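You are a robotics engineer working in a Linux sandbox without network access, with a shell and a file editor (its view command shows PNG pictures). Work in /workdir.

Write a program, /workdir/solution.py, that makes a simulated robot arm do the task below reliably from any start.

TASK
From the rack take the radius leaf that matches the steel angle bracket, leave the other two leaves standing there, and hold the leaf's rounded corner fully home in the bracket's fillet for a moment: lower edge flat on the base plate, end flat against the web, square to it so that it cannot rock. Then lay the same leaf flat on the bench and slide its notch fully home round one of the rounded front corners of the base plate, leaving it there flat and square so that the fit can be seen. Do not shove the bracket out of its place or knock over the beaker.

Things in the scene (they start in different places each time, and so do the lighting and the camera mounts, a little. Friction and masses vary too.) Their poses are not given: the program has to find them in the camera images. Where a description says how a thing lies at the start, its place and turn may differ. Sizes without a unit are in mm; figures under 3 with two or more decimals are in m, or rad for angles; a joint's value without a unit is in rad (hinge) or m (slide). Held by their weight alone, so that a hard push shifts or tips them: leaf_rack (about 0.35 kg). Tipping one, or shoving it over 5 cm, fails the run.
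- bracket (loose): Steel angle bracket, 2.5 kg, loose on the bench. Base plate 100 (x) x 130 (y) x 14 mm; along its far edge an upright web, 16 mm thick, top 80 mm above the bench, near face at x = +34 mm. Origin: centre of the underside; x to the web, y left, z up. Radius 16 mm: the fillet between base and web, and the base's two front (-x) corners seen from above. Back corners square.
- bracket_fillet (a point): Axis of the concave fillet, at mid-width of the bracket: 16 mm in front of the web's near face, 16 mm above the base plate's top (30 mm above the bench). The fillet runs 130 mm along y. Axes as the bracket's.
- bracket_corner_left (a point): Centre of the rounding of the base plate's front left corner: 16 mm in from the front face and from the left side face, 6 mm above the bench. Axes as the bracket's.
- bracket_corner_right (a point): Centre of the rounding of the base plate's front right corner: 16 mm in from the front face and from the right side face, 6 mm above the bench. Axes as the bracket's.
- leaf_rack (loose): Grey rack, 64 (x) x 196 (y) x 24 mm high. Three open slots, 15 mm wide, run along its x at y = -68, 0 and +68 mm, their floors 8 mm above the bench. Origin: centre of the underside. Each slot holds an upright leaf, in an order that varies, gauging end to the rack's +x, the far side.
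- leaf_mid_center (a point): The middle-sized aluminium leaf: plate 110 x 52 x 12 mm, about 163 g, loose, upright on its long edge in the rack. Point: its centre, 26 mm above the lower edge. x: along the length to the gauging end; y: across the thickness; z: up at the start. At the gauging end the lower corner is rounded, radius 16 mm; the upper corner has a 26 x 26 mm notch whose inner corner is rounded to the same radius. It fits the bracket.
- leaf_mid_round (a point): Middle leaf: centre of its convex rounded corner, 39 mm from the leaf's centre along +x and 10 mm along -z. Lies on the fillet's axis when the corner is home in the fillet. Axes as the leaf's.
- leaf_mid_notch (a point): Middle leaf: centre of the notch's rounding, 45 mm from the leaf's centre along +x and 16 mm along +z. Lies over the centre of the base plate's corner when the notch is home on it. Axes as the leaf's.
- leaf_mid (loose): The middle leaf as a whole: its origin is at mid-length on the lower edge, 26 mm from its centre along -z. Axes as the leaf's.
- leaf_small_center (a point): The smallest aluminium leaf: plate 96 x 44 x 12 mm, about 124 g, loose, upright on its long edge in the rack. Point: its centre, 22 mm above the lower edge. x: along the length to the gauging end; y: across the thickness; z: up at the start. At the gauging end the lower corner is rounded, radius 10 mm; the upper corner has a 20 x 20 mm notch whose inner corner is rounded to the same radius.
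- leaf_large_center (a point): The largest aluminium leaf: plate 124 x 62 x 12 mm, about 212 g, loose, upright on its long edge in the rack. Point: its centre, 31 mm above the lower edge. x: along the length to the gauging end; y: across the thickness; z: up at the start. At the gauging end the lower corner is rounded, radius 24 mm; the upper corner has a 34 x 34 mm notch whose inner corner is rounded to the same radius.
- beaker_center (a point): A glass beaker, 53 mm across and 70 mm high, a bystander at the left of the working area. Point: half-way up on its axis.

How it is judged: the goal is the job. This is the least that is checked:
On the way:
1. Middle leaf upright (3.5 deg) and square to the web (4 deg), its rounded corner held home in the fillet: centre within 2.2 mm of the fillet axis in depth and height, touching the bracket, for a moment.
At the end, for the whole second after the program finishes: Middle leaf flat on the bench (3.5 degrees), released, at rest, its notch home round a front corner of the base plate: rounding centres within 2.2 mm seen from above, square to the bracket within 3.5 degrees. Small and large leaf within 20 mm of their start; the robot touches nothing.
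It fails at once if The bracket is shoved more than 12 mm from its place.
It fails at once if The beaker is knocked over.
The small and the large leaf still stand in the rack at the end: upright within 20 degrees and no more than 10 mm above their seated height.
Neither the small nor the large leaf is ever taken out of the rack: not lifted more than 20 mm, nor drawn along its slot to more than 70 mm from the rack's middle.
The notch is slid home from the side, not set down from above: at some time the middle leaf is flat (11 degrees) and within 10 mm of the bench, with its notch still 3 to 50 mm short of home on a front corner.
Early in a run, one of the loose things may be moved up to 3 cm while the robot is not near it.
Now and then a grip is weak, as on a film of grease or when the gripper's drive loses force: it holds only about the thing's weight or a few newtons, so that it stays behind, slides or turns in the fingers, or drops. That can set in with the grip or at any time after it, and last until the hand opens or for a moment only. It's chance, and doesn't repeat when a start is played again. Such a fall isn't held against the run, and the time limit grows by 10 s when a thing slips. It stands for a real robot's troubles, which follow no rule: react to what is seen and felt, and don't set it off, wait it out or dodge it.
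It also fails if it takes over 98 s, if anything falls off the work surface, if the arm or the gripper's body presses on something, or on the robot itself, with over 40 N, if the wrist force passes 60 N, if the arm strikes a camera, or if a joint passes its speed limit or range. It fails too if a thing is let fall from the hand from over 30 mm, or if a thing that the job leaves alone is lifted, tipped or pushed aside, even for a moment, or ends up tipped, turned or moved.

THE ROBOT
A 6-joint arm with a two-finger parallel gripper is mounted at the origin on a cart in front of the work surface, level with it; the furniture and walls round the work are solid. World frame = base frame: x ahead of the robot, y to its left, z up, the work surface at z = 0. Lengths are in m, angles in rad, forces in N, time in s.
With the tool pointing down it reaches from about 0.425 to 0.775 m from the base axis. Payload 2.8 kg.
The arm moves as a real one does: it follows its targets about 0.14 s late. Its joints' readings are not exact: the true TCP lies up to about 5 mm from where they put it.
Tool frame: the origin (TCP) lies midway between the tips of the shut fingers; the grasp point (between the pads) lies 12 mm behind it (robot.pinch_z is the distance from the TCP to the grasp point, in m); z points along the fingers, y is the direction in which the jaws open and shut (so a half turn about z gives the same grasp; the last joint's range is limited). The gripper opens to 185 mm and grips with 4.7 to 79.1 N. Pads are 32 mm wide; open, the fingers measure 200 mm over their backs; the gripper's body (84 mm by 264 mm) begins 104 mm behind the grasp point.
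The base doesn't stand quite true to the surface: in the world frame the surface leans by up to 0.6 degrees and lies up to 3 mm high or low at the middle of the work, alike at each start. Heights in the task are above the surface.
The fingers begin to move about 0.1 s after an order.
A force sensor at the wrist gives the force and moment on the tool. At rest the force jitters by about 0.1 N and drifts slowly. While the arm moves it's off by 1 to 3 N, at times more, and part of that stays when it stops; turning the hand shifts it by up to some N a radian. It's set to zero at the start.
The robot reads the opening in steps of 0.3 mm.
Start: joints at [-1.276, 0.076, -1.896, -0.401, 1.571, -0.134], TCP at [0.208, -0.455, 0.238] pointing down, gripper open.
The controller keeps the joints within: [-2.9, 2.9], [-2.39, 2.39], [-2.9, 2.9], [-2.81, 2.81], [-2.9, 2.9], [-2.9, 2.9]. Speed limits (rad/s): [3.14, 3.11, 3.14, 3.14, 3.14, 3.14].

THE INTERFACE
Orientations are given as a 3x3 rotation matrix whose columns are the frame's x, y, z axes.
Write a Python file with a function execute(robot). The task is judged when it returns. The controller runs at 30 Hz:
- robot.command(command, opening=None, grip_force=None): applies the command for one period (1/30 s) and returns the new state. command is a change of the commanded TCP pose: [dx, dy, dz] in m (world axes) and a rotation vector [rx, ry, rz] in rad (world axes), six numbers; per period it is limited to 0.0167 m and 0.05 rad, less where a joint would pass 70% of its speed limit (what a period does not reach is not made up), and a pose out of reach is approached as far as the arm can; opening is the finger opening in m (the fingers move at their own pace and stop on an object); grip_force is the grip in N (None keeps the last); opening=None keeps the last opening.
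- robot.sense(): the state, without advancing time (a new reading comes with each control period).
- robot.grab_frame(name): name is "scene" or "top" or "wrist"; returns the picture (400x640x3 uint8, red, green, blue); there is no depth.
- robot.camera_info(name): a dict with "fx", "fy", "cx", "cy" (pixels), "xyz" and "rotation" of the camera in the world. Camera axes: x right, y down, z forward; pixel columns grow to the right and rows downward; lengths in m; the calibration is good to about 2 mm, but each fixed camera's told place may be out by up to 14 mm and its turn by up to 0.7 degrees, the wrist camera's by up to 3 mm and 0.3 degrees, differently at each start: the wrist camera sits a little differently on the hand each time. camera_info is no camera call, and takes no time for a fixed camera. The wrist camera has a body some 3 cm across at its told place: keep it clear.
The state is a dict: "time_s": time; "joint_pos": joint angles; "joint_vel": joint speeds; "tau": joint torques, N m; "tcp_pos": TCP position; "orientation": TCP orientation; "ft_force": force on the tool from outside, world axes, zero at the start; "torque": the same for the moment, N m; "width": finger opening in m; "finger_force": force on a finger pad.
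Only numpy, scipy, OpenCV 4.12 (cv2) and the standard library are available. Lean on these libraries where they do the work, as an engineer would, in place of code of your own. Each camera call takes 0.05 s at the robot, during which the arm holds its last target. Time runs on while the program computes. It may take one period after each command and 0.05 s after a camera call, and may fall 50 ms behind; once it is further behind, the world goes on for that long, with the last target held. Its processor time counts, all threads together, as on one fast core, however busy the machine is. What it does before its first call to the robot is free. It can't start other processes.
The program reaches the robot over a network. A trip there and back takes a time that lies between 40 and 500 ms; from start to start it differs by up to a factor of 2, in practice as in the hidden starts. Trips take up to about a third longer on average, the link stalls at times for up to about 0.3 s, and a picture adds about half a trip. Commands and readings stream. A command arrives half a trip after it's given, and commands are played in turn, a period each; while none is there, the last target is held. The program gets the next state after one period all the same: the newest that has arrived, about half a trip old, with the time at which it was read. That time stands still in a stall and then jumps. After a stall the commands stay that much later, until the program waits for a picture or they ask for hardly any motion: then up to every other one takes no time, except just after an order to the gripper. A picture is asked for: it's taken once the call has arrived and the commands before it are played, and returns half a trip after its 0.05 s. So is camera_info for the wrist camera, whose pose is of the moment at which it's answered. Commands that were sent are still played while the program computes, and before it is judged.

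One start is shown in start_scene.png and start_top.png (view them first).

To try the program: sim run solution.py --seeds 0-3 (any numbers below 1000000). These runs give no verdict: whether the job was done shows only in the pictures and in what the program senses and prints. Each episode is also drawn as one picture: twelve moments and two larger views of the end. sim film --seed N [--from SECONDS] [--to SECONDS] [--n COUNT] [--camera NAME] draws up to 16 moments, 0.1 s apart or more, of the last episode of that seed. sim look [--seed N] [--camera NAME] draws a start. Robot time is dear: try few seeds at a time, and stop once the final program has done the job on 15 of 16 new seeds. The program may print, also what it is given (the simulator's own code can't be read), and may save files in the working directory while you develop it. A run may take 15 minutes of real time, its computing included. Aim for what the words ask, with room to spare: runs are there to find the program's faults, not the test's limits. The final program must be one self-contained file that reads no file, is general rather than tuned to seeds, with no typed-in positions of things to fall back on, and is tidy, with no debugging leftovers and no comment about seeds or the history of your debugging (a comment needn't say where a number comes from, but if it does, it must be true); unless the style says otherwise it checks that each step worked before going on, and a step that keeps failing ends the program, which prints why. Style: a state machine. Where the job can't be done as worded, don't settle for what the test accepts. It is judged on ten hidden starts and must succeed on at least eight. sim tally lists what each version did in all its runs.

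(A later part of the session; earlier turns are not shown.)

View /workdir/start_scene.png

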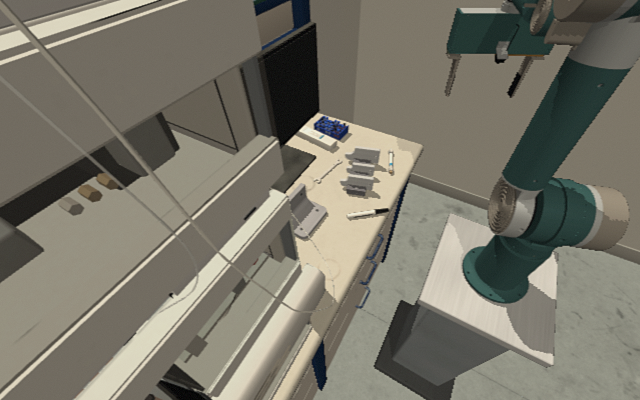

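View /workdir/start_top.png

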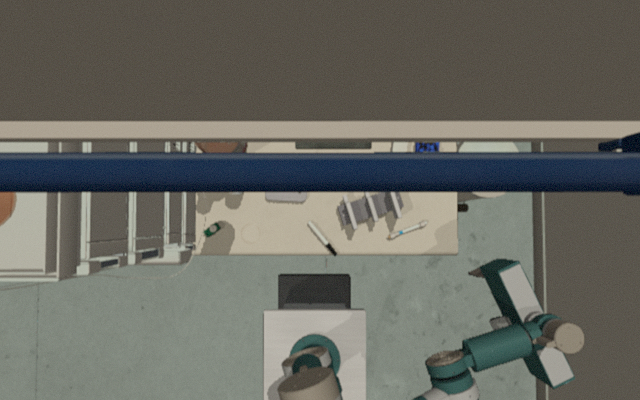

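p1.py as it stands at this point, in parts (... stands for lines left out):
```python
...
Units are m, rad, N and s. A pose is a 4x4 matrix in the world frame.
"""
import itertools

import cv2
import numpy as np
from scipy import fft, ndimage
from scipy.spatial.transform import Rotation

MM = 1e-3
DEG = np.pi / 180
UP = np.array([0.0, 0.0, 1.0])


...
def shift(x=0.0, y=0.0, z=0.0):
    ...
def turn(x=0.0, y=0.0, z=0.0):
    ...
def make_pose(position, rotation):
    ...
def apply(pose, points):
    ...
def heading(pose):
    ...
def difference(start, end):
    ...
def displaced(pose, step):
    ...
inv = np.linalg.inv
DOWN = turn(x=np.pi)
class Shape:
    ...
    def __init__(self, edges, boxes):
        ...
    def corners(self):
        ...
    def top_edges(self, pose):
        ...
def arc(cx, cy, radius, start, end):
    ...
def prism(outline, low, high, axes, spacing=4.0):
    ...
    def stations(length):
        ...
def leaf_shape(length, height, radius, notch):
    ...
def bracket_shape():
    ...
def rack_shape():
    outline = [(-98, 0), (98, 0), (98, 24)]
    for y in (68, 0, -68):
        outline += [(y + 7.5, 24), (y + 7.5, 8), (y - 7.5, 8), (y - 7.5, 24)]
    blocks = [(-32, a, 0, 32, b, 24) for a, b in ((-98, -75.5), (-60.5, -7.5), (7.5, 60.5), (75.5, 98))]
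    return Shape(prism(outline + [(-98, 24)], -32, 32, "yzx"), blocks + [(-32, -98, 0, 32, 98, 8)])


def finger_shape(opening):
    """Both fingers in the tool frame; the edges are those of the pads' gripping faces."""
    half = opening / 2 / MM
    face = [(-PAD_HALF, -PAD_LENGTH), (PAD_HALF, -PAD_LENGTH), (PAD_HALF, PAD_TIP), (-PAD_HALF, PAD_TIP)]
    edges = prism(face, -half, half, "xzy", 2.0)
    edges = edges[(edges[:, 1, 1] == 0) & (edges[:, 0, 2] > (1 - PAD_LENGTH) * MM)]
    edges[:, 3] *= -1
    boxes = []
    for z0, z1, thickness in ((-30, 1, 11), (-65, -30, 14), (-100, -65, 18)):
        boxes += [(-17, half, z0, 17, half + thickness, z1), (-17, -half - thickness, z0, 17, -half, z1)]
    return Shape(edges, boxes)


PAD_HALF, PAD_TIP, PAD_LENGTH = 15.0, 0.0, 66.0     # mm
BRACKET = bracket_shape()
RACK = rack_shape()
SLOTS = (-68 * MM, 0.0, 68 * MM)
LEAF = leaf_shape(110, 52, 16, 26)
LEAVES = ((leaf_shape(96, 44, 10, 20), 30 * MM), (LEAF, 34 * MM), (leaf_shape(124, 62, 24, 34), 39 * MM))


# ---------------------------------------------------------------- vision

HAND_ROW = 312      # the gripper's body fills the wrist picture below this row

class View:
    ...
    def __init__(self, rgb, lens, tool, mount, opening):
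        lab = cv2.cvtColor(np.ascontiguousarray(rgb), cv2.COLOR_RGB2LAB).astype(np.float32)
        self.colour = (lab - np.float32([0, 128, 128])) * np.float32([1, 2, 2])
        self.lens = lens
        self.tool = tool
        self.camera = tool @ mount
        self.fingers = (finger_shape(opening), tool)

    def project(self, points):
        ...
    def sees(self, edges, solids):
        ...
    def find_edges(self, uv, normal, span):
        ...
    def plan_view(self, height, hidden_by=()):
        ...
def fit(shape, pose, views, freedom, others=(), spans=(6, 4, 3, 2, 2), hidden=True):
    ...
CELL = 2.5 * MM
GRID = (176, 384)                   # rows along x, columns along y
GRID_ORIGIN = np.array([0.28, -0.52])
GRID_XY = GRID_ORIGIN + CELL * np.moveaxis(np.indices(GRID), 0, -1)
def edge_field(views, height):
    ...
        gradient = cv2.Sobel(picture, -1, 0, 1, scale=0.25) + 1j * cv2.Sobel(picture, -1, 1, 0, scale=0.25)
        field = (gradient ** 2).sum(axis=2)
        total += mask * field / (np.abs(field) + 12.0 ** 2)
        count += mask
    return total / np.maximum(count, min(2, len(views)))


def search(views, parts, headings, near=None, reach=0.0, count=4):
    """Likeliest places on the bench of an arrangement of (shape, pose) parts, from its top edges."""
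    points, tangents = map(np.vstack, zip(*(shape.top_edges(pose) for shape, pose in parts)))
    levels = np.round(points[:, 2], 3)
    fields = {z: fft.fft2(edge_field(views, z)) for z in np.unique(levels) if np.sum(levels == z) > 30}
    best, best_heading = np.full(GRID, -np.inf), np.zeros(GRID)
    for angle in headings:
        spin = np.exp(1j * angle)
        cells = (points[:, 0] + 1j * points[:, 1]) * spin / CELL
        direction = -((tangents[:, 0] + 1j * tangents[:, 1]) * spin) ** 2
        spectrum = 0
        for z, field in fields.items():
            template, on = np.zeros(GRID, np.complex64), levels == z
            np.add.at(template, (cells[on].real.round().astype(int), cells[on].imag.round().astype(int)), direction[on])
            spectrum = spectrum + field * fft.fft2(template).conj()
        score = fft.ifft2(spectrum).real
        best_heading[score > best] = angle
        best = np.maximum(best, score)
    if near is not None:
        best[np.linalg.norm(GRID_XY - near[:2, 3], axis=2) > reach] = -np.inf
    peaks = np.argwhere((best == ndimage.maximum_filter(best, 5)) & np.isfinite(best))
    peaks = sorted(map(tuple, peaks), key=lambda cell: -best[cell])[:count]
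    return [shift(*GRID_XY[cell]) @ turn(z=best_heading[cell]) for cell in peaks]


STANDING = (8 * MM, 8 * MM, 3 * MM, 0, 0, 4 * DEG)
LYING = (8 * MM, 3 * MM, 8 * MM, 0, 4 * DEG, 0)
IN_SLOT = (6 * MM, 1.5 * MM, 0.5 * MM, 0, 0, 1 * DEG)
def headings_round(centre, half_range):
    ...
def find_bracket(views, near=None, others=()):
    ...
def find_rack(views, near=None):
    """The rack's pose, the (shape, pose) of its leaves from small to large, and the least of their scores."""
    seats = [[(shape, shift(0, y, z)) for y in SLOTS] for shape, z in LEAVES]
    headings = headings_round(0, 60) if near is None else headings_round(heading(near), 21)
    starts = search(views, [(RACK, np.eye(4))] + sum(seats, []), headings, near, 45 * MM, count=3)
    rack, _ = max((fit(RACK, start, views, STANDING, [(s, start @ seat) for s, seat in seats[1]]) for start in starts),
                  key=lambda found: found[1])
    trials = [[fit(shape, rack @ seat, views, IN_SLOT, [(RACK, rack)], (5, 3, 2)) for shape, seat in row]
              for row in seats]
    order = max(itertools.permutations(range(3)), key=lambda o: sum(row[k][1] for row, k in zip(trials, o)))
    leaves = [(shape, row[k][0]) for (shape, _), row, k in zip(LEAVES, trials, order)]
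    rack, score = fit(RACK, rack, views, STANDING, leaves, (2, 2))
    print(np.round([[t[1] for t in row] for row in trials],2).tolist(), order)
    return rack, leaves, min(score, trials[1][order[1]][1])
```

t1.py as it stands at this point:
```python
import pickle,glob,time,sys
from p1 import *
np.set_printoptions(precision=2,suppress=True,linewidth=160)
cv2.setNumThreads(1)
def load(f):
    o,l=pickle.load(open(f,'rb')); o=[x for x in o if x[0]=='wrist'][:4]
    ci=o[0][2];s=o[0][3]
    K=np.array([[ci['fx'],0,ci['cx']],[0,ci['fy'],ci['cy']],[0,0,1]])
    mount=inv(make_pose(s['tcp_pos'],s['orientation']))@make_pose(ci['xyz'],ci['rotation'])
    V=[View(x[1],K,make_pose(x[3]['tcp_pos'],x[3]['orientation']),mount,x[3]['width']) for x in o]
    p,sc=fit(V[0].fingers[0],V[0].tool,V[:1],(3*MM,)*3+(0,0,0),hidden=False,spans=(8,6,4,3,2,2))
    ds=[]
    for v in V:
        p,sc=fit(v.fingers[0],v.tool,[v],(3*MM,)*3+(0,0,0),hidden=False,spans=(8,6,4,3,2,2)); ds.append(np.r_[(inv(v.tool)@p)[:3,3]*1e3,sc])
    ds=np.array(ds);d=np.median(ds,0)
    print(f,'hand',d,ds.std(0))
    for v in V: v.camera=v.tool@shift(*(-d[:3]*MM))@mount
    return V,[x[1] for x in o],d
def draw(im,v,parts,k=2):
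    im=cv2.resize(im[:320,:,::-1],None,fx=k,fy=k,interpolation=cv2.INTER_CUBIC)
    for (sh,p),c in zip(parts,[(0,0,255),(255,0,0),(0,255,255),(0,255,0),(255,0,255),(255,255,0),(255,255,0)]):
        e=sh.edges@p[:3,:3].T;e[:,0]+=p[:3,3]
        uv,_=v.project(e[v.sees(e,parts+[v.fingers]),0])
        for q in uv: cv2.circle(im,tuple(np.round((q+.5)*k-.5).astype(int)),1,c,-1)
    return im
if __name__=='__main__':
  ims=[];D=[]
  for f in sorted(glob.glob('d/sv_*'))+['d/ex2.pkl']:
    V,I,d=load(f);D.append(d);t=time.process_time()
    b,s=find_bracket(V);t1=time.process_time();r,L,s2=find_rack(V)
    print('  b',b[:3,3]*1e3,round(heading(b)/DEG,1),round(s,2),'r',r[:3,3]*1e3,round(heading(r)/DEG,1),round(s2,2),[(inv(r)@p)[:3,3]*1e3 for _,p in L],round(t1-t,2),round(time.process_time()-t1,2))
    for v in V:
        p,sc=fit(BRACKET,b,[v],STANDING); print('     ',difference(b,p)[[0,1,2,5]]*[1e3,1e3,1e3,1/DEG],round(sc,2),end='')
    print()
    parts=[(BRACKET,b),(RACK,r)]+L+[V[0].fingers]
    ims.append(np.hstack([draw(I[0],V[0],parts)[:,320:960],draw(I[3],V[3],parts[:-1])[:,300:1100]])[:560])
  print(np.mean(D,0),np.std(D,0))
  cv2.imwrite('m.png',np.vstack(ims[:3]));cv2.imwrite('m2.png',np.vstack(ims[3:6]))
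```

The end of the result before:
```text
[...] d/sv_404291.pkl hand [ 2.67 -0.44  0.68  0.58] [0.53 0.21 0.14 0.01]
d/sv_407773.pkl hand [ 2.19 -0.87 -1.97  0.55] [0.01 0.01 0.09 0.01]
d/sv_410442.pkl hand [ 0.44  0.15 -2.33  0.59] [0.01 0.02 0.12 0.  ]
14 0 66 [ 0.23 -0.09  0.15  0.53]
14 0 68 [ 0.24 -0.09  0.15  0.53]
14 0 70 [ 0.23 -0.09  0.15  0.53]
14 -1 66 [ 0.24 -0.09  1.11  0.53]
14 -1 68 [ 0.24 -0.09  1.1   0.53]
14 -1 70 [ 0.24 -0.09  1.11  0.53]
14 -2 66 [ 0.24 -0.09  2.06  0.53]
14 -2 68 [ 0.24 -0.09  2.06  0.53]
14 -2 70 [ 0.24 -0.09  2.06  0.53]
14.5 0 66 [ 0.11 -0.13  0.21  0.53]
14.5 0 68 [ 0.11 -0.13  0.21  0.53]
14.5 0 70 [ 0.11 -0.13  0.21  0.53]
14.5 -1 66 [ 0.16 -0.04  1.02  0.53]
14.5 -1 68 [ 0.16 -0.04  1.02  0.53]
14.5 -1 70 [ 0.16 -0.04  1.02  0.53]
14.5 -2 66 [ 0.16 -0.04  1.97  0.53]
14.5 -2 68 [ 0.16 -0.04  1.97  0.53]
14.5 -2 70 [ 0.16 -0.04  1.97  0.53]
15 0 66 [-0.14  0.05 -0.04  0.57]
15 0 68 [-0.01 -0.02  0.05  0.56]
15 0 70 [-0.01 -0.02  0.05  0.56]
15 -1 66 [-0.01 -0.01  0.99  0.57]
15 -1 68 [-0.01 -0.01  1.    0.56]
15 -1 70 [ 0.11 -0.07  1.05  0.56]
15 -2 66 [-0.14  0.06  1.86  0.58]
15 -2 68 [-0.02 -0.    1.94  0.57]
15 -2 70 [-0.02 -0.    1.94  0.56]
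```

```bash
cd /workdir; cat > t4.py <<'E'
from t1 import *
from scipy.optimize import least_squares
o,l=pickle.load(open('d/ex2.pkl','rb'));ci=o[2][2];s=o[2][3]
K=np.array([[ci['fx'],0,ci['cx']],[0,ci['fy'],ci['cy']],[0,0,1]])
mount=inv(make_pose(s['tcp_pos'],s['orientation']))@make_pose(ci['xyz'],ci['rotation'])
print(mount)
def px(x,y,ox=0,oy=200): return (x/6+ox-.5,y/6+oy-.5)
def res(p):
    a,L,t,g=p[3:7];R=[]
    def add(P,uv):
        q=K@apply(inv(mount),(np.array(P)+p[:3])*MM);R.extend(q[:2]/q[2]-uv)
    h=184.5/2+g
    add((a,-h,0),px(738,96));add((-a,-h,0),px(773,382));add((-a,-h,-L),px(330,755));add((-a,-h-t,-L),px(278,755));add((a,-h-t,-L),px(208,378))
    add((a,h,0),px(125,96,420));add((-a,h,0),px(103,383,420));add((-a,h,-L),px(368,762,420));add((-a,h+t,-L),px(412,762,420));add((a,h+t,-L),px(458,375,420))
    h=50.1/2+g
    add((a,-h,0),px(530,96,150));add((-a,-h,0),px(547,385,150));add((-a,-h,-L),px(362,757,150));add((a,h,0),px(1048,98,150));add((-a,h,-L),px(1050,762,150))
    return np.array(R)
r=least_squares(res,[0,0,0,15,66,3,0]);print(r.x,r.fun)
E
python3 t4.py
```

```text
[[ 0.   -0.97 -0.24  0.08]
 [ 1.   -0.    0.    0.02]
 [-0.   -0.24  0.97 -0.21]
 [ 0.    0.    0.    1.  ]]
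[-1.41  1.01 -0.82 14.86 64.56  3.33 -0.23] [-0.48  0.23 -0.16  0.15 -0.36  0.71  0.59  0.71 -0.03 -0.4  -0.52  0.2  -0.56 -0.06 -0.04 -0.54  0.34 -0.54  0.21  0.04  0.24  0.22 -0.04 -0.37  0.12  0.35
 -0.37 -0.12  0.55 -0.51]
```

```bash
cd /workdir; python3 - <<'E'
s=open('p1.py').read()
a=s.index('def finger_shape');b=s.index('BRACKET = bracket')
s=s[:a]+'''def finger_shape(opening):
    """Both fingers in the tool frame. The edges are those of the black pads that stand out in a wrist picture."""
    half = opening / 2 / MM
    pad = prism([(-14.85, -64.5), (14.85, -64.5), (14.85, 0), (-14.85, 0)], 0.2 - half, half - 0.2, "xzy", 2.0)
    pad[:, 3] *= -1
    outlined = (pad[:, 1, 1] == 0) & (pad[:, 0, 0] < 14 * MM) & (pad[:, 0, 2] > -64 * MM)
    boxes = []
    for z0, z1, thickness in ((-30, 1, 11), (-65, -30, 14), (-100, -65, 18)):
        boxes += [(-17, half, z0, 17, half + thickness, z1), (-17, -half - thickness, z0, 17, -half, z1)]
    return Shape(pad[outlined], boxes)


def beaker_shape():
    glass = prism(arc(0, 0, 26.2, 0, 352), 2, 70, "xyz")
    glass[:, 3, 2] = 1      # its floor shows through the wall
    return Shape(glass, [(-27, -27, 0, 27, 27, 70)])


BEAKER = beaker_shape()
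'''+s[b:]
s=s.replace("    print(np.round([[t[1] for t in row] for row in trials],2).tolist(), order)\n","")
s+='''

def find_beaker(views, near=None):
    starts = search(views, [(BEAKER, np.eye(4))], [0.0], near, 45 * MM)
    return max((fit(BEAKER, start, views, (6 * MM, 6 * MM, 3 * MM, 0, 0, 0), hidden=False) for start in starts),
               key=lambda found: found[1])


def clutter_map(views, known):
    """How strongly (0..1) each map cell looks like a small thing lying on the bench.

    Broad shadows are taken out with a median filter, the arm's own by asking that the views agree.
    """
    layers = []
    for view in views:
        picture, mask = view.plan_view(2 * MM, known)
        picture = np.clip(picture + np.float32([0, 128, 128]), 0, 255).astype(np.uint8)
        picture[~mask] = np.median(picture[mask], axis=0)
        contrast = np.linalg.norm(picture.astype(np.float32) - cv2.medianBlur(picture, 23), axis=2)
        layers.append(np.where(mask, cv2.dilate(contrast, np.ones((3, 3), np.uint8)), np.inf))
    contrast = np.min(layers, axis=0)
    return np.where(np.isfinite(contrast), np.clip((contrast - 8) / 16, 0, 1), 0.3)
'''
open('p1.py','w').write(s)
s=open('t1.py').read()
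s=s.replace("""(3*MM,)*3+(0,0,0),hidden=False,spans=(8,6,4,3,2,2)); ds.append(np.r_[(inv(v.tool)@p)[:3,3]*1e3,sc])""","""(2*MM,)*3+(.1*DEG,.1*DEG,.2*DEG),hidden=False,spans=(8,6,4,3,2,2)); ds.append(np.r_[difference(np.eye(4),inv(v.tool)@p)*([1e3]*3+[1/DEG]*3),sc])""")
s=s.replace("shift(*(-d[:3]*MM))@mount","inv(shift(*(d[:3]*MM))@turn(*(d[3:6]*DEG)))@mount")
a=s.index("    for v in V:\n        p,sc=fit(BRACKET")
s=s[:a]+'''    k,sk=find_beaker(V);print('  beaker',k[:3,3]*1e3,round(sk,2))
    t=time.process_time();c=clutter_map(V,[(BRACKET,b),(RACK,r)]+L)
    pics=[v.plan_view(0) for v in V];bg=np.zeros(GRID+(3,),np.float32)
    for p,m in pics[::-1][1:]+pics[3:]: bg[m]=p[m]
    bg=cv2.cvtColor((bg/[1,2,2]+[0,128,128]).astype(np.uint8),cv2.COLOR_LAB2BGR)
    cv2.circle(bg,tuple(((k[:2,3]-GRID_ORIGIN)/CELL).round().astype(int)[::-1].tolist()),11,(0,0,255))
    ims.append(np.hstack([bg[::-1,::-1],np.dstack([(c*255).astype(np.uint8)]*3)[::-1,::-1]]))
  print(np.mean(D,0),np.std(D,0))
  ims.append(ims[0]*0)
  cv2.imwrite('m.png',cv2.resize(np.hstack([np.vstack(ims[:6]),np.vstack(ims[6:])]),None,fx=1.3,fy=1.3))
'''
open('t1.py','w').write(s)
E
python3 t1.py
```

View /workdir/m.png

```text
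d/sv_379673.pkl hand [ 0.35 -0.97 -2.36 -0.02  0.    0.12  0.96] [0.02 0.   0.05 0.   0.   0.01 0.01]
  b [423.28 237.18  -8.15] 39.0 0.8 r [ 507.63 -208.24   -5.16] 6.2 0.72 [array([ 2.06, 68.08, 29.96]), array([-2.29, -0.23, 34.33]), array([ -3.62, -68.51,  39.5 ])] 0.11 0.23
  beaker [584.6  319.64  -0.49] 0.55
d/sv_380976.pkl hand [ 3.31  0.61 -0.8  -0.01 -0.    0.09  0.98] [0.01 0.02 0.09 0.   0.   0.01 0.02]
  b [511.94 179.31  -5.77] 6.8 0.81 r [ 463.62 -190.11   -7.02] -13.8 0.72 [array([ 3.14, 68.06, 30.44]), array([ -3.79, -68.9 ,  34.39]), array([-2.52, -0.62, 39.33])] 0.12 0.24
  beaker [585.08 319.51   1.08] 0.53
d/sv_383624.pkl hand [ 1.21  1.18 -2.48 -0.    0.    0.01  0.96] [0.02 0.02 0.09 0.   0.   0.01 0.01]
  b [525.3   39.93  -4.98] 6.5 0.75 r [ 422.11 -179.4    -8.72] 9.4 0.77 [array([ -2.8, -68.4,  30.9]), array([-2.98,  0.16, 35.02]), array([ 3.87, 68.83, 40.03])] 0.12 0.24
  beaker [585.52 319.8    0.78] 0.52
d/sv_385167.pkl hand [ 0.81  0.73 -4.    0.02 -0.   -0.08  0.95] [0.02 0.03 0.11 0.   0.   0.02 0.03]
  b [525.36 -63.93  -5.67] -5.0 0.78 r [ 478.66 -264.79   -7.46] -3.2 0.77 [array([ 2.42, 68.11, 30.51]), array([  1.47, -68.58,  34.58]), array([ 2.58, -0.69, 39.3 ])] 0.12 0.24
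  beaker [402.45 249.98  -2.04] 0.42
d/sv_393402.pkl hand [-1.    0.45 -1.32 -0.02  0.    0.1   0.97] [0.02 0.01 0.08 0.   0.   0.01 0.01]
  b [473.44  30.59  -6.34] -18.4 0.75 r [ 501.63 -299.91   -4.26] -20.6 0.7 [array([-3.01, -0.08, 30.15]), array([ -2.38, -68.67,  34.62]), array([-1.24, 67.8 , 39.01])] 0.12 0.23
  beaker [584.9  319.28   0.02] 0.52
d/sv_399726.pkl hand [ 0.71 -0.71 -2.55  0.02 -0.   -0.08  0.97] [0.02 0.01 0.03 0.   0.   0.   0.02]
  b [530.71  53.52  -3.9 ] -13.5 0.69 r [ 534.3  -299.96   -4.6 ] 4.3 0.74 [array([-1.89, -0.5 , 30.46]), array([  2.24, -68.56,  34.98]), array([-0.1 , 67.94, 39.44])] 0.12 0.22
  beaker [583.28 319.48   0.3 ] 0.53
d/sv_400408.pkl hand [-0.19 -2.15 -2.41  0.02  0.   -0.06  0.96] [0.06 0.11 0.49 0.01 0.   0.05 0.06]
  b [546.97 112.77  -4.85] 4.8 0.8 r [ 395.54 -229.34   -8.03] -0.6 0.68 [array([  0.65, -69.06,  30.57]), array([-1.28, 68.06, 34.21]), array([ 0.5 , -0.51, 39.59])] 0.11 0.23
  beaker [584.29 320.24   0.78] 0.54
d/sv_404291.pkl hand [ 1.59 -0.03  0.17  0.02 -0.   -0.11  0.97] [0.05 0.01 0.06 0.   0.   0.01 0.02]
  b [481.45   7.04  -7.16] 0.4 0.78 r [ 523.18 -318.57   -4.83] -7.9 0.83 [array([ 3.82, 67.9 , 30.18]), array([  2.8 , -68.46,  34.87]), array([-0.42, -0.14, 39.5 ])] 0.12 0.22
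  beaker [584.5  320.06   0.42] 0.49
d/sv_407773.pkl hand [ 1.18 -0.2  -3.26  0.01 -0.   -0.05  0.98] [0.02 0.01 0.04 0.   0.   0.01 0.01]
  b [542.52  40.16  -4.89] 18.6 0.78 r [ 480.18 -297.78   -6.66] -16.6 0.72 [array([ 0.08, -0.1 , 30.55]), array([ 1.69, 68.01, 34.6 ]), array([  1.65, -68.93,  39.98])] 0.12 0.23
  beaker [584.86 319.77   1.81] 0.55
d/sv_410442.pkl hand [-0.55  0.53 -2.89  0.03 -0.   -0.13  0.96] [0.02 0.01 0.03 0.   0.   0.01 0.01]
  b [445.76 128.87  -6.24] 9.9 0.67 r [ 510.66 -128.81   -6.38] 24.4 0.74 [array([  0.37, -68.56,  30.54]), array([-4.25,  0.04, 34.22]), array([ 1.15, 68.51, 39.22])] 0.11 0.23
  beaker [509.05 273.97  -1.48] 0.56
d/ex2.pkl hand [-1.26  1.13 -0.67 -0.02  0.    0.09  0.97] [0.03 0.02 0.05 0.   0.   0.01 0.01]
  b [427.06 171.48 -11.1 ] 15.7 0.73 r [ 540.07 -256.79   -4.32] -19.7 0.66 [array([  0.99, -67.88,  30.22]), array([-0.77,  0.39, 34.03]), array([-3.2 , 68.62, 38.93])] 0.12 0.23
  beaker [526.03 213.13  -3.9 ] 0.51
[ 0.56  0.05 -2.05  0.   -0.   -0.01  0.97] [1.25 0.96 1.19 0.02 0.   0.09 0.01]
```

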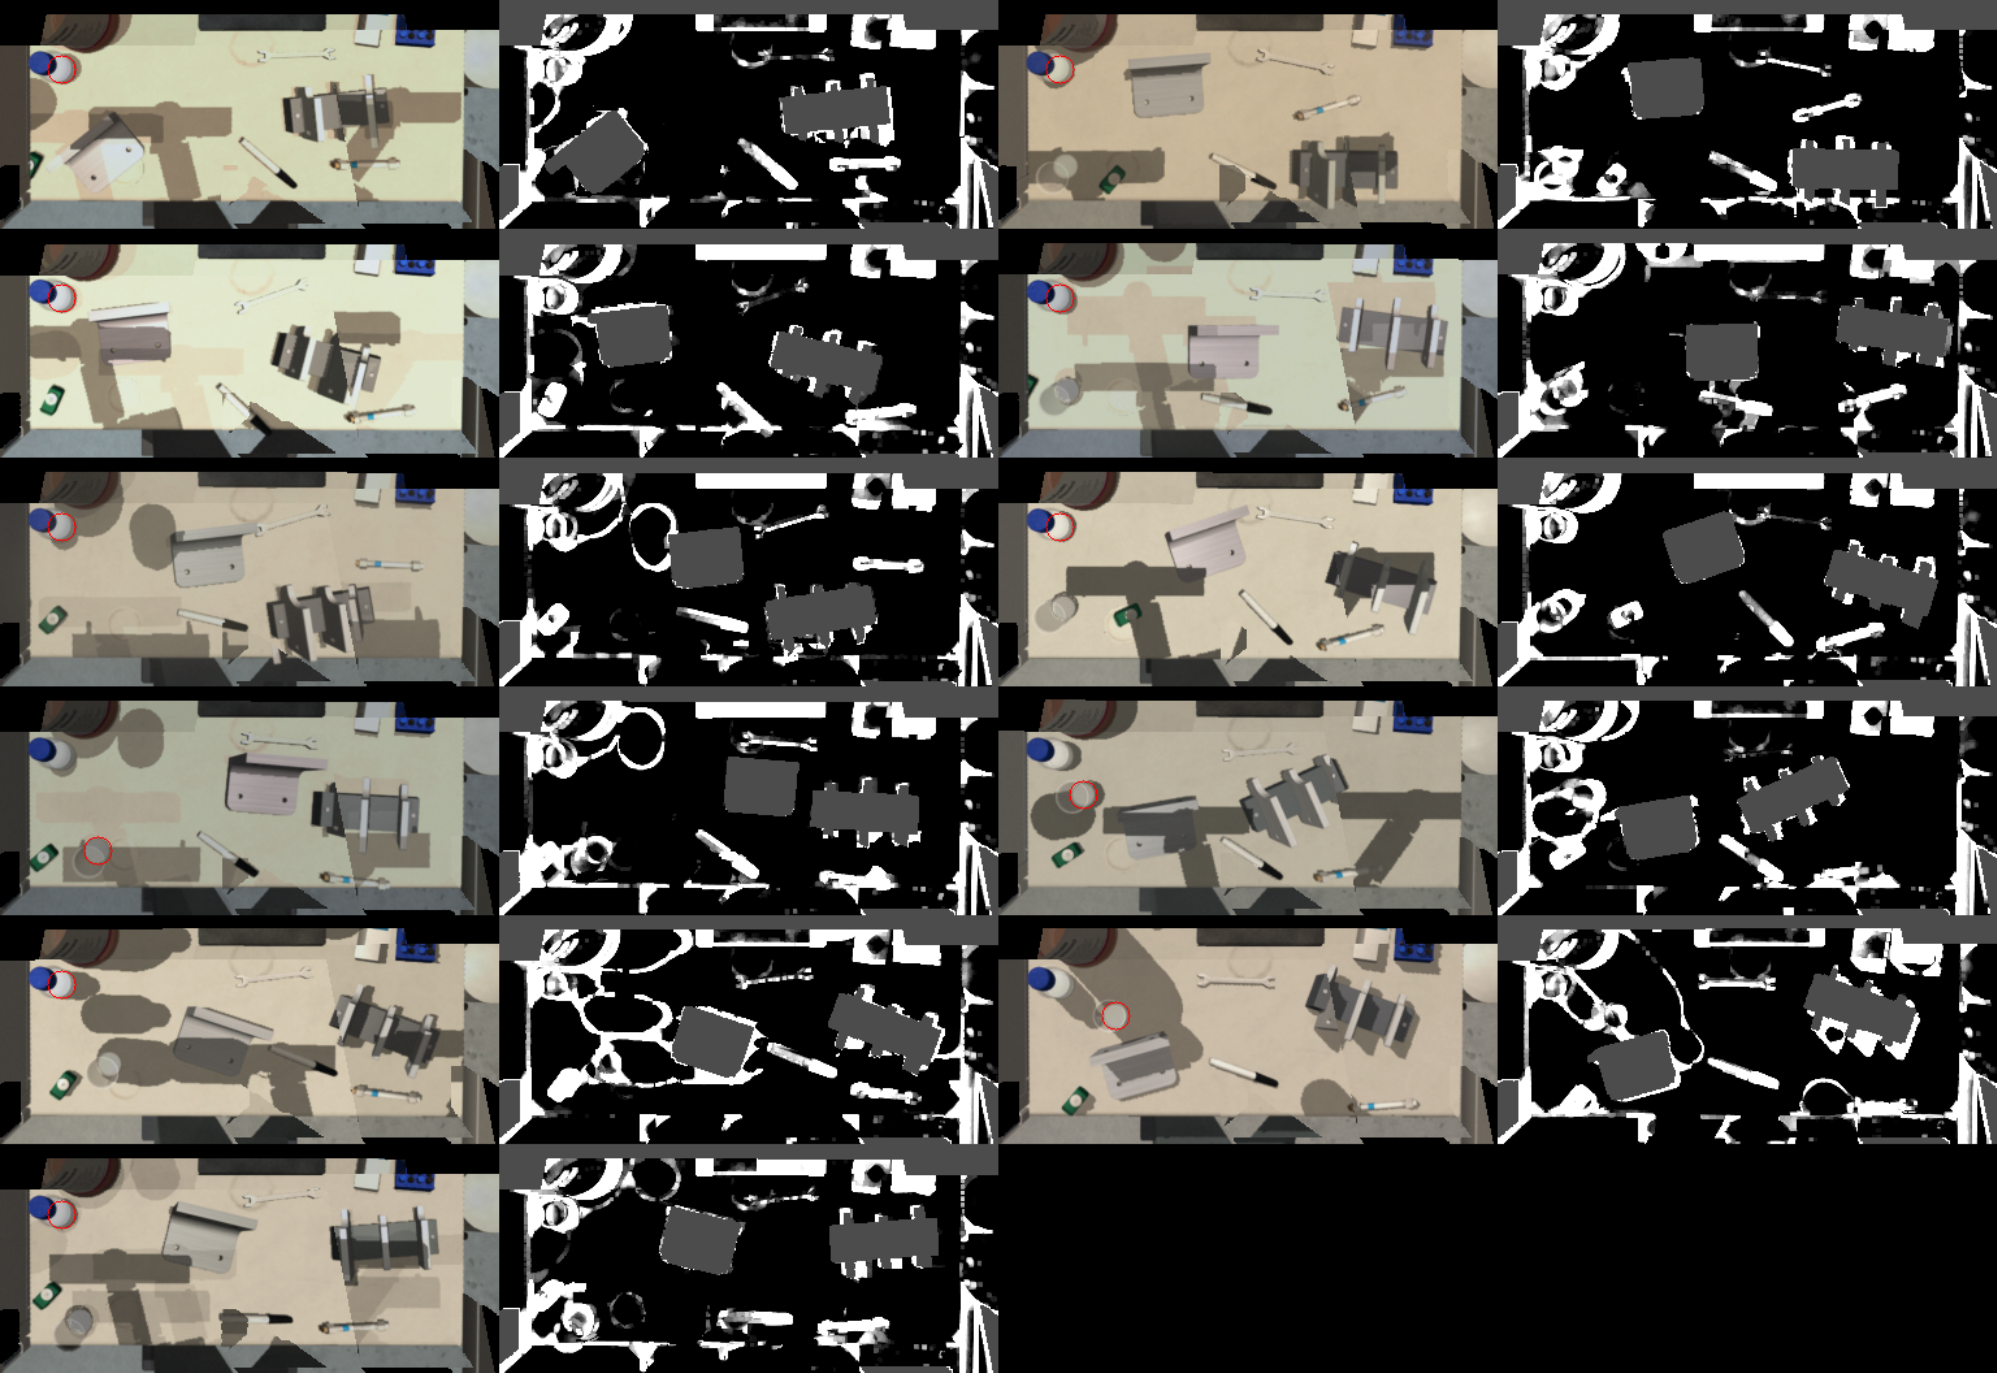

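```bash
cd /workdir; python3 - <<'E'
s=open('p1.py').read()
s=s.replace("[(-14.85, -64.5), (14.85, -64.5), (14.85, 0), (-14.85, 0)]","[(-14.85, -66.5), (14.85, -66.5), (14.85, -2), (-14.85, -2)]").replace("> -64 * MM","> -66 * MM")
s=s.replace('''        lab = cv2.cvtColor(np.ascontiguousarray(rgb), cv2.COLOR_RGB2LAB).astype(np.float32)
        self.colour = (lab - np.float32([0, 128, 128])) * np.float32([1, 2, 2])
''','''        lab = cv2.cvtColor(rgb.astype(np.float32) / 255, cv2.COLOR_RGB2LAB)
        self.colour = lab * np.float32([2.55, 2, 2])
''')
s=s.replace("def search(views, parts, headings, near=None, reach=0.0, count=4):","""def within(pose, reach):
    return np.linalg.norm(GRID_XY - pose[:2, 3], axis=2) < reach


def furniture_gap(xy):
    \"\"\"Distance to the tall fixtures of the cell: the instrument at the left, two bottles and the monitor.\"\"\"
    x, y = xy[..., 0], xy[..., 1]
    return np.minimum.reduce([0.370 - y, 0.715 - x, np.hypot(x - 0.585, y - 0.320) - 0.030,
                              np.hypot(x - 0.690, y - 0.290) - 0.080])


def bench_gap(xy):
    \"\"\"Distance to the bounds of the open bench top.\"\"\"
    x, y = xy[..., 0], xy[..., 1]
    return np.minimum.reduce([x - 0.335, 0.655 - x, y + 0.450, furniture_gap(xy)])


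OPEN_BENCH = bench_gap(GRID_XY) > 0


def search(views, parts, headings, region, count=4):""")
s=s.replace("""    if near is not None:
        best[np.linalg.norm(GRID_XY - near[:2, 3], axis=2) > reach] = -np.inf
""","""    best[~(region & OPEN_BENCH)] = -np.inf
""")
s=s.replace("near, 45 * MM","OPEN_BENCH if near is None else within(near, 45 * MM)")
a=s.index("    layers = []")
s=s[:a]+'''    disc = cv2.getStructuringElement(cv2.MORPH_ELLIPSE, (15, 15))
    layers = []
    for view in views:
        picture, mask = view.plan_view(2 * MM, known)
        picture = picture[tuple(ndimage.distance_transform_edt(~mask, return_distances=False, return_indices=True))]
        thin = np.maximum(cv2.morphologyEx(picture, cv2.MORPH_TOPHAT, disc),
                          cv2.morphologyEx(picture, cv2.MORPH_BLACKHAT, disc))
        contrast = np.linalg.norm(thin, axis=2) * np.clip(200 / cv2.blur(picture[..., 0] + 1, (9, 9)), 1, 2)
        layers.append(np.where(mask, cv2.dilate(contrast, np.ones((3, 3), np.uint8)), np.inf))
    contrast = np.min(layers, axis=0)
    return np.where(np.isfinite(contrast), np.clip((contrast - 9) / 16, 0, 1), 0.3)
'''
open('p1.py','w').write(s)
s=open('t1.py').read()
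s=s.replace("(bg/[1,2,2]+[0,128,128])","np.clip(bg/[1,2,2]+[0,128,128],0,255)")
open('t1.py','w').write(s)
E
python3 t1.py | grep -e beaker -e '^\['
```

View /workdir/m.png

```text
  beaker [ 513.3  -188.84   -2.02] 0.28
  beaker [597.1  356.3    0.37] 0.31
  beaker [ 648.44 -269.23    0.14] 0.33
  beaker [403.11 251.87  -1.45] 0.43
  beaker [435.27 230.19  -1.15] 0.4
  beaker [377.49 282.96  -1.53] 0.45
  beaker [ 649.54 -340.01   -0.37] 0.48
  beaker [408.04 305.76  -1.63] 0.31
  beaker [429.85 312.42  -0.83] 0.47
  beaker [508.66 274.5   -0.6 ] 0.57
  beaker [525.63 213.48  -2.76] 0.52
[ 0.57  0.06 -0.18  0.   -0.   -0.01  0.97] [1.25 0.96 1.19 0.02 0.   0.09 0.01]
```

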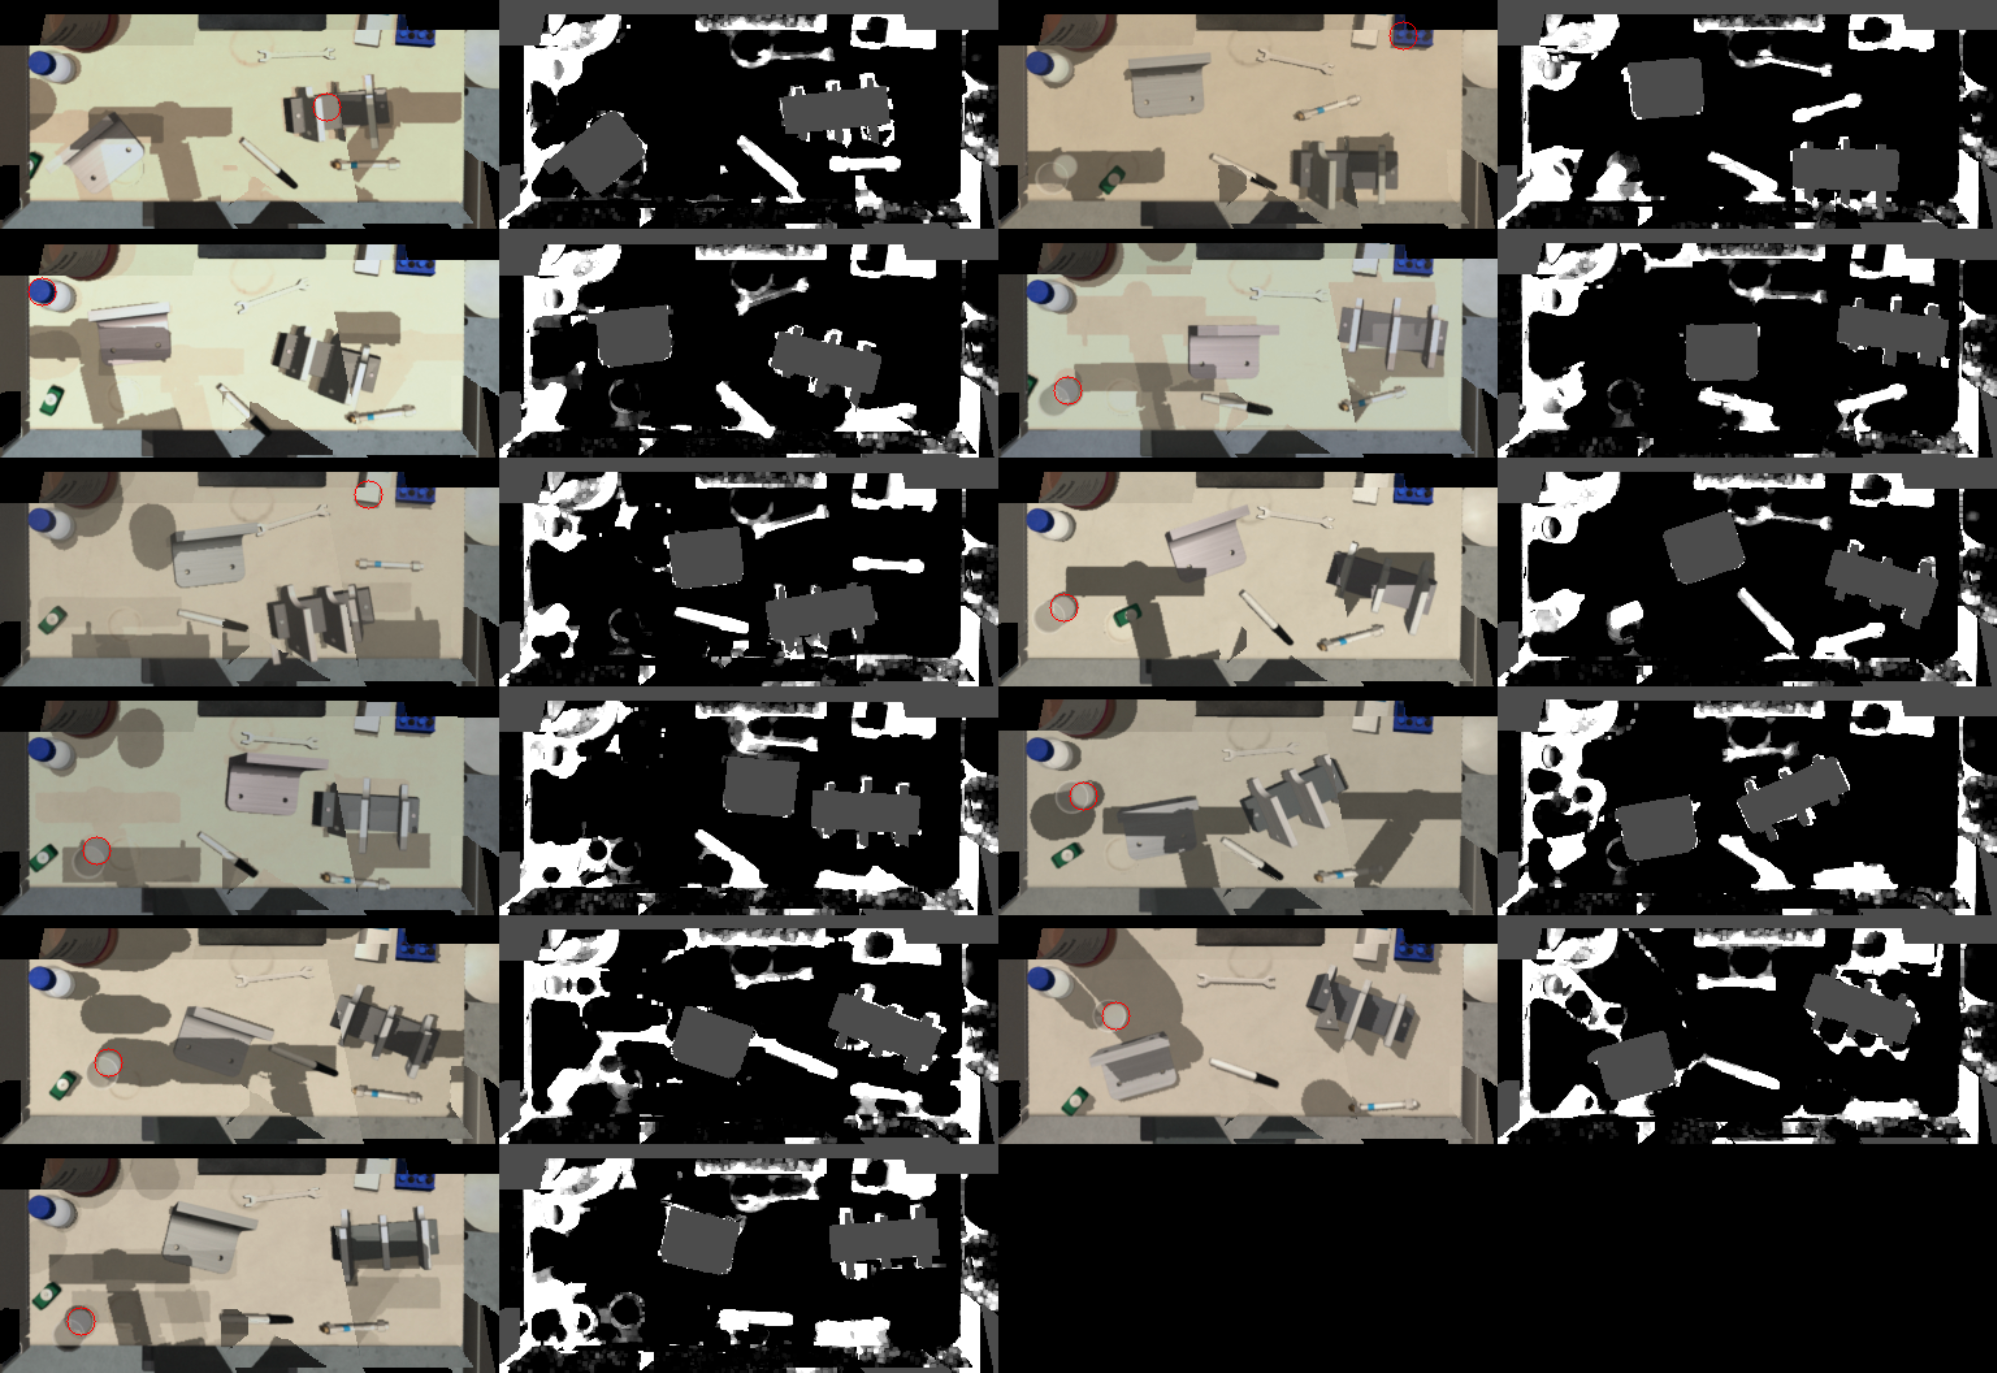

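```bash
cd /workdir; python3 - <<'E'
s=open('p1.py').read()
s=s.replace("from scipy.spatial.transform","from scipy.spatial import cKDTree\nfrom scipy.spatial.transform")
a=s.index("def find_beaker")
s=s[:a]+'''def find_beaker(views, near=None):
    region = GRID_XY[..., 1] > 0 if near is None else within(near, 45 * MM)
    starts = search(views, [(BEAKER, np.eye(4))], [0.0], region & (furniture_gap(GRID_XY) > 25 * MM), count=6)
    return best_of(fit(BEAKER, start, views, (6 * MM, 6 * MM, 2 * MM, 0, 0, 0), hidden=False) for start in starts)


def best_of(fits):
    return max(fits, key=lambda found: found[1], default=(None, 0.0))


def oddness(view, known):
    """Per map cell, the contrast of small things whose colour is not that of the bench, lit or in shadow."""
    picture, mask = view.plan_view(2 * MM, known)
    mask &= OPEN_BENCH
    picture = picture[tuple(ndimage.distance_transform_edt(~mask, return_distances=False, return_indices=True))]
    disc = cv2.getStructuringElement(cv2.MORPH_ELLIPSE, (15, 15))
    thin = np.linalg.norm(np.maximum(cv2.morphologyEx(picture, cv2.MORPH_TOPHAT, disc),
                                     cv2.morphologyEx(picture, cv2.MORPH_BLACKHAT, disc)), axis=2)
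    bench_colours = picture[mask & (thin < 12)][::10]
    odd, suspect = np.zeros(GRID, np.float32), mask & (thin > 5)
    if len(bench_colours) < 100:
        return np.full(GRID, np.inf)
    odd[suspect] = np.minimum(thin[suspect], 1.5 * cKDTree(bench_colours).query(picture[suspect], [12])[0][:, 0])
    odd = cv2.medianBlur(odd, 3) * np.clip(200 / cv2.blur(picture[..., 0] + 1, (9, 9)), 1, 2)
    return np.where(mask, cv2.dilate(odd, np.ones((3, 3), np.uint8)), np.inf)


def clutter_map(views, known):
    """How strongly (0..1) each map cell looks like a small thing on the bench, in all views that show it."""
    contrast = np.min([oddness(view, known) for view in views], axis=0)
    return np.where(np.isfinite(contrast), np.clip((contrast - 8) / 16, 0, 1), 0.2)
'''
open('p1.py','w').write(s)
E
sed -i 's/^    pics=/    print("beaker t",time.process_time()-t);pics=/' t1.py; python3 t1.py | grep -e beaker -e '^\['
```

View /workdir/m.png

```text
  beaker [427.6  191.82   0.46] 0.25
beaker t 0.08976723500000006
  beaker [516.3  138.76  -0.26] 0.25
beaker t 0.08207020100000006
  beaker [528.53 134.01  -0.15] 0.21
beaker t 0.08456079300000008
  beaker [402.61 250.46  -0.28] 0.43
beaker t 0.0890277239999997
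  beaker [435.43 229.96  -0.58] 0.4
beaker t 0.08357246199999979
  beaker [377.74 282.55  -0.74] 0.45
beaker t 0.0899913149999998
  beaker [400.95 306.9   -0.33] 0.33
beaker t 0.07813499000000057
  beaker [410.08 305.61  -0.1 ] 0.3
beaker t 0.08571825300000047
  beaker [429.93 312.2   -0.49] 0.47
beaker t 0.0806809399999997
  beaker [508.72 274.4   -0.38] 0.56
beaker t 0.0814397109999998
  beaker [525.67 213.1   -1.89] 0.51
beaker t 0.08181822199999988
[ 0.57  0.06 -0.18  0.   -0.   -0.01  0.97] [1.25 0.96 1.19 0.02 0.   0.09 0.01]
```

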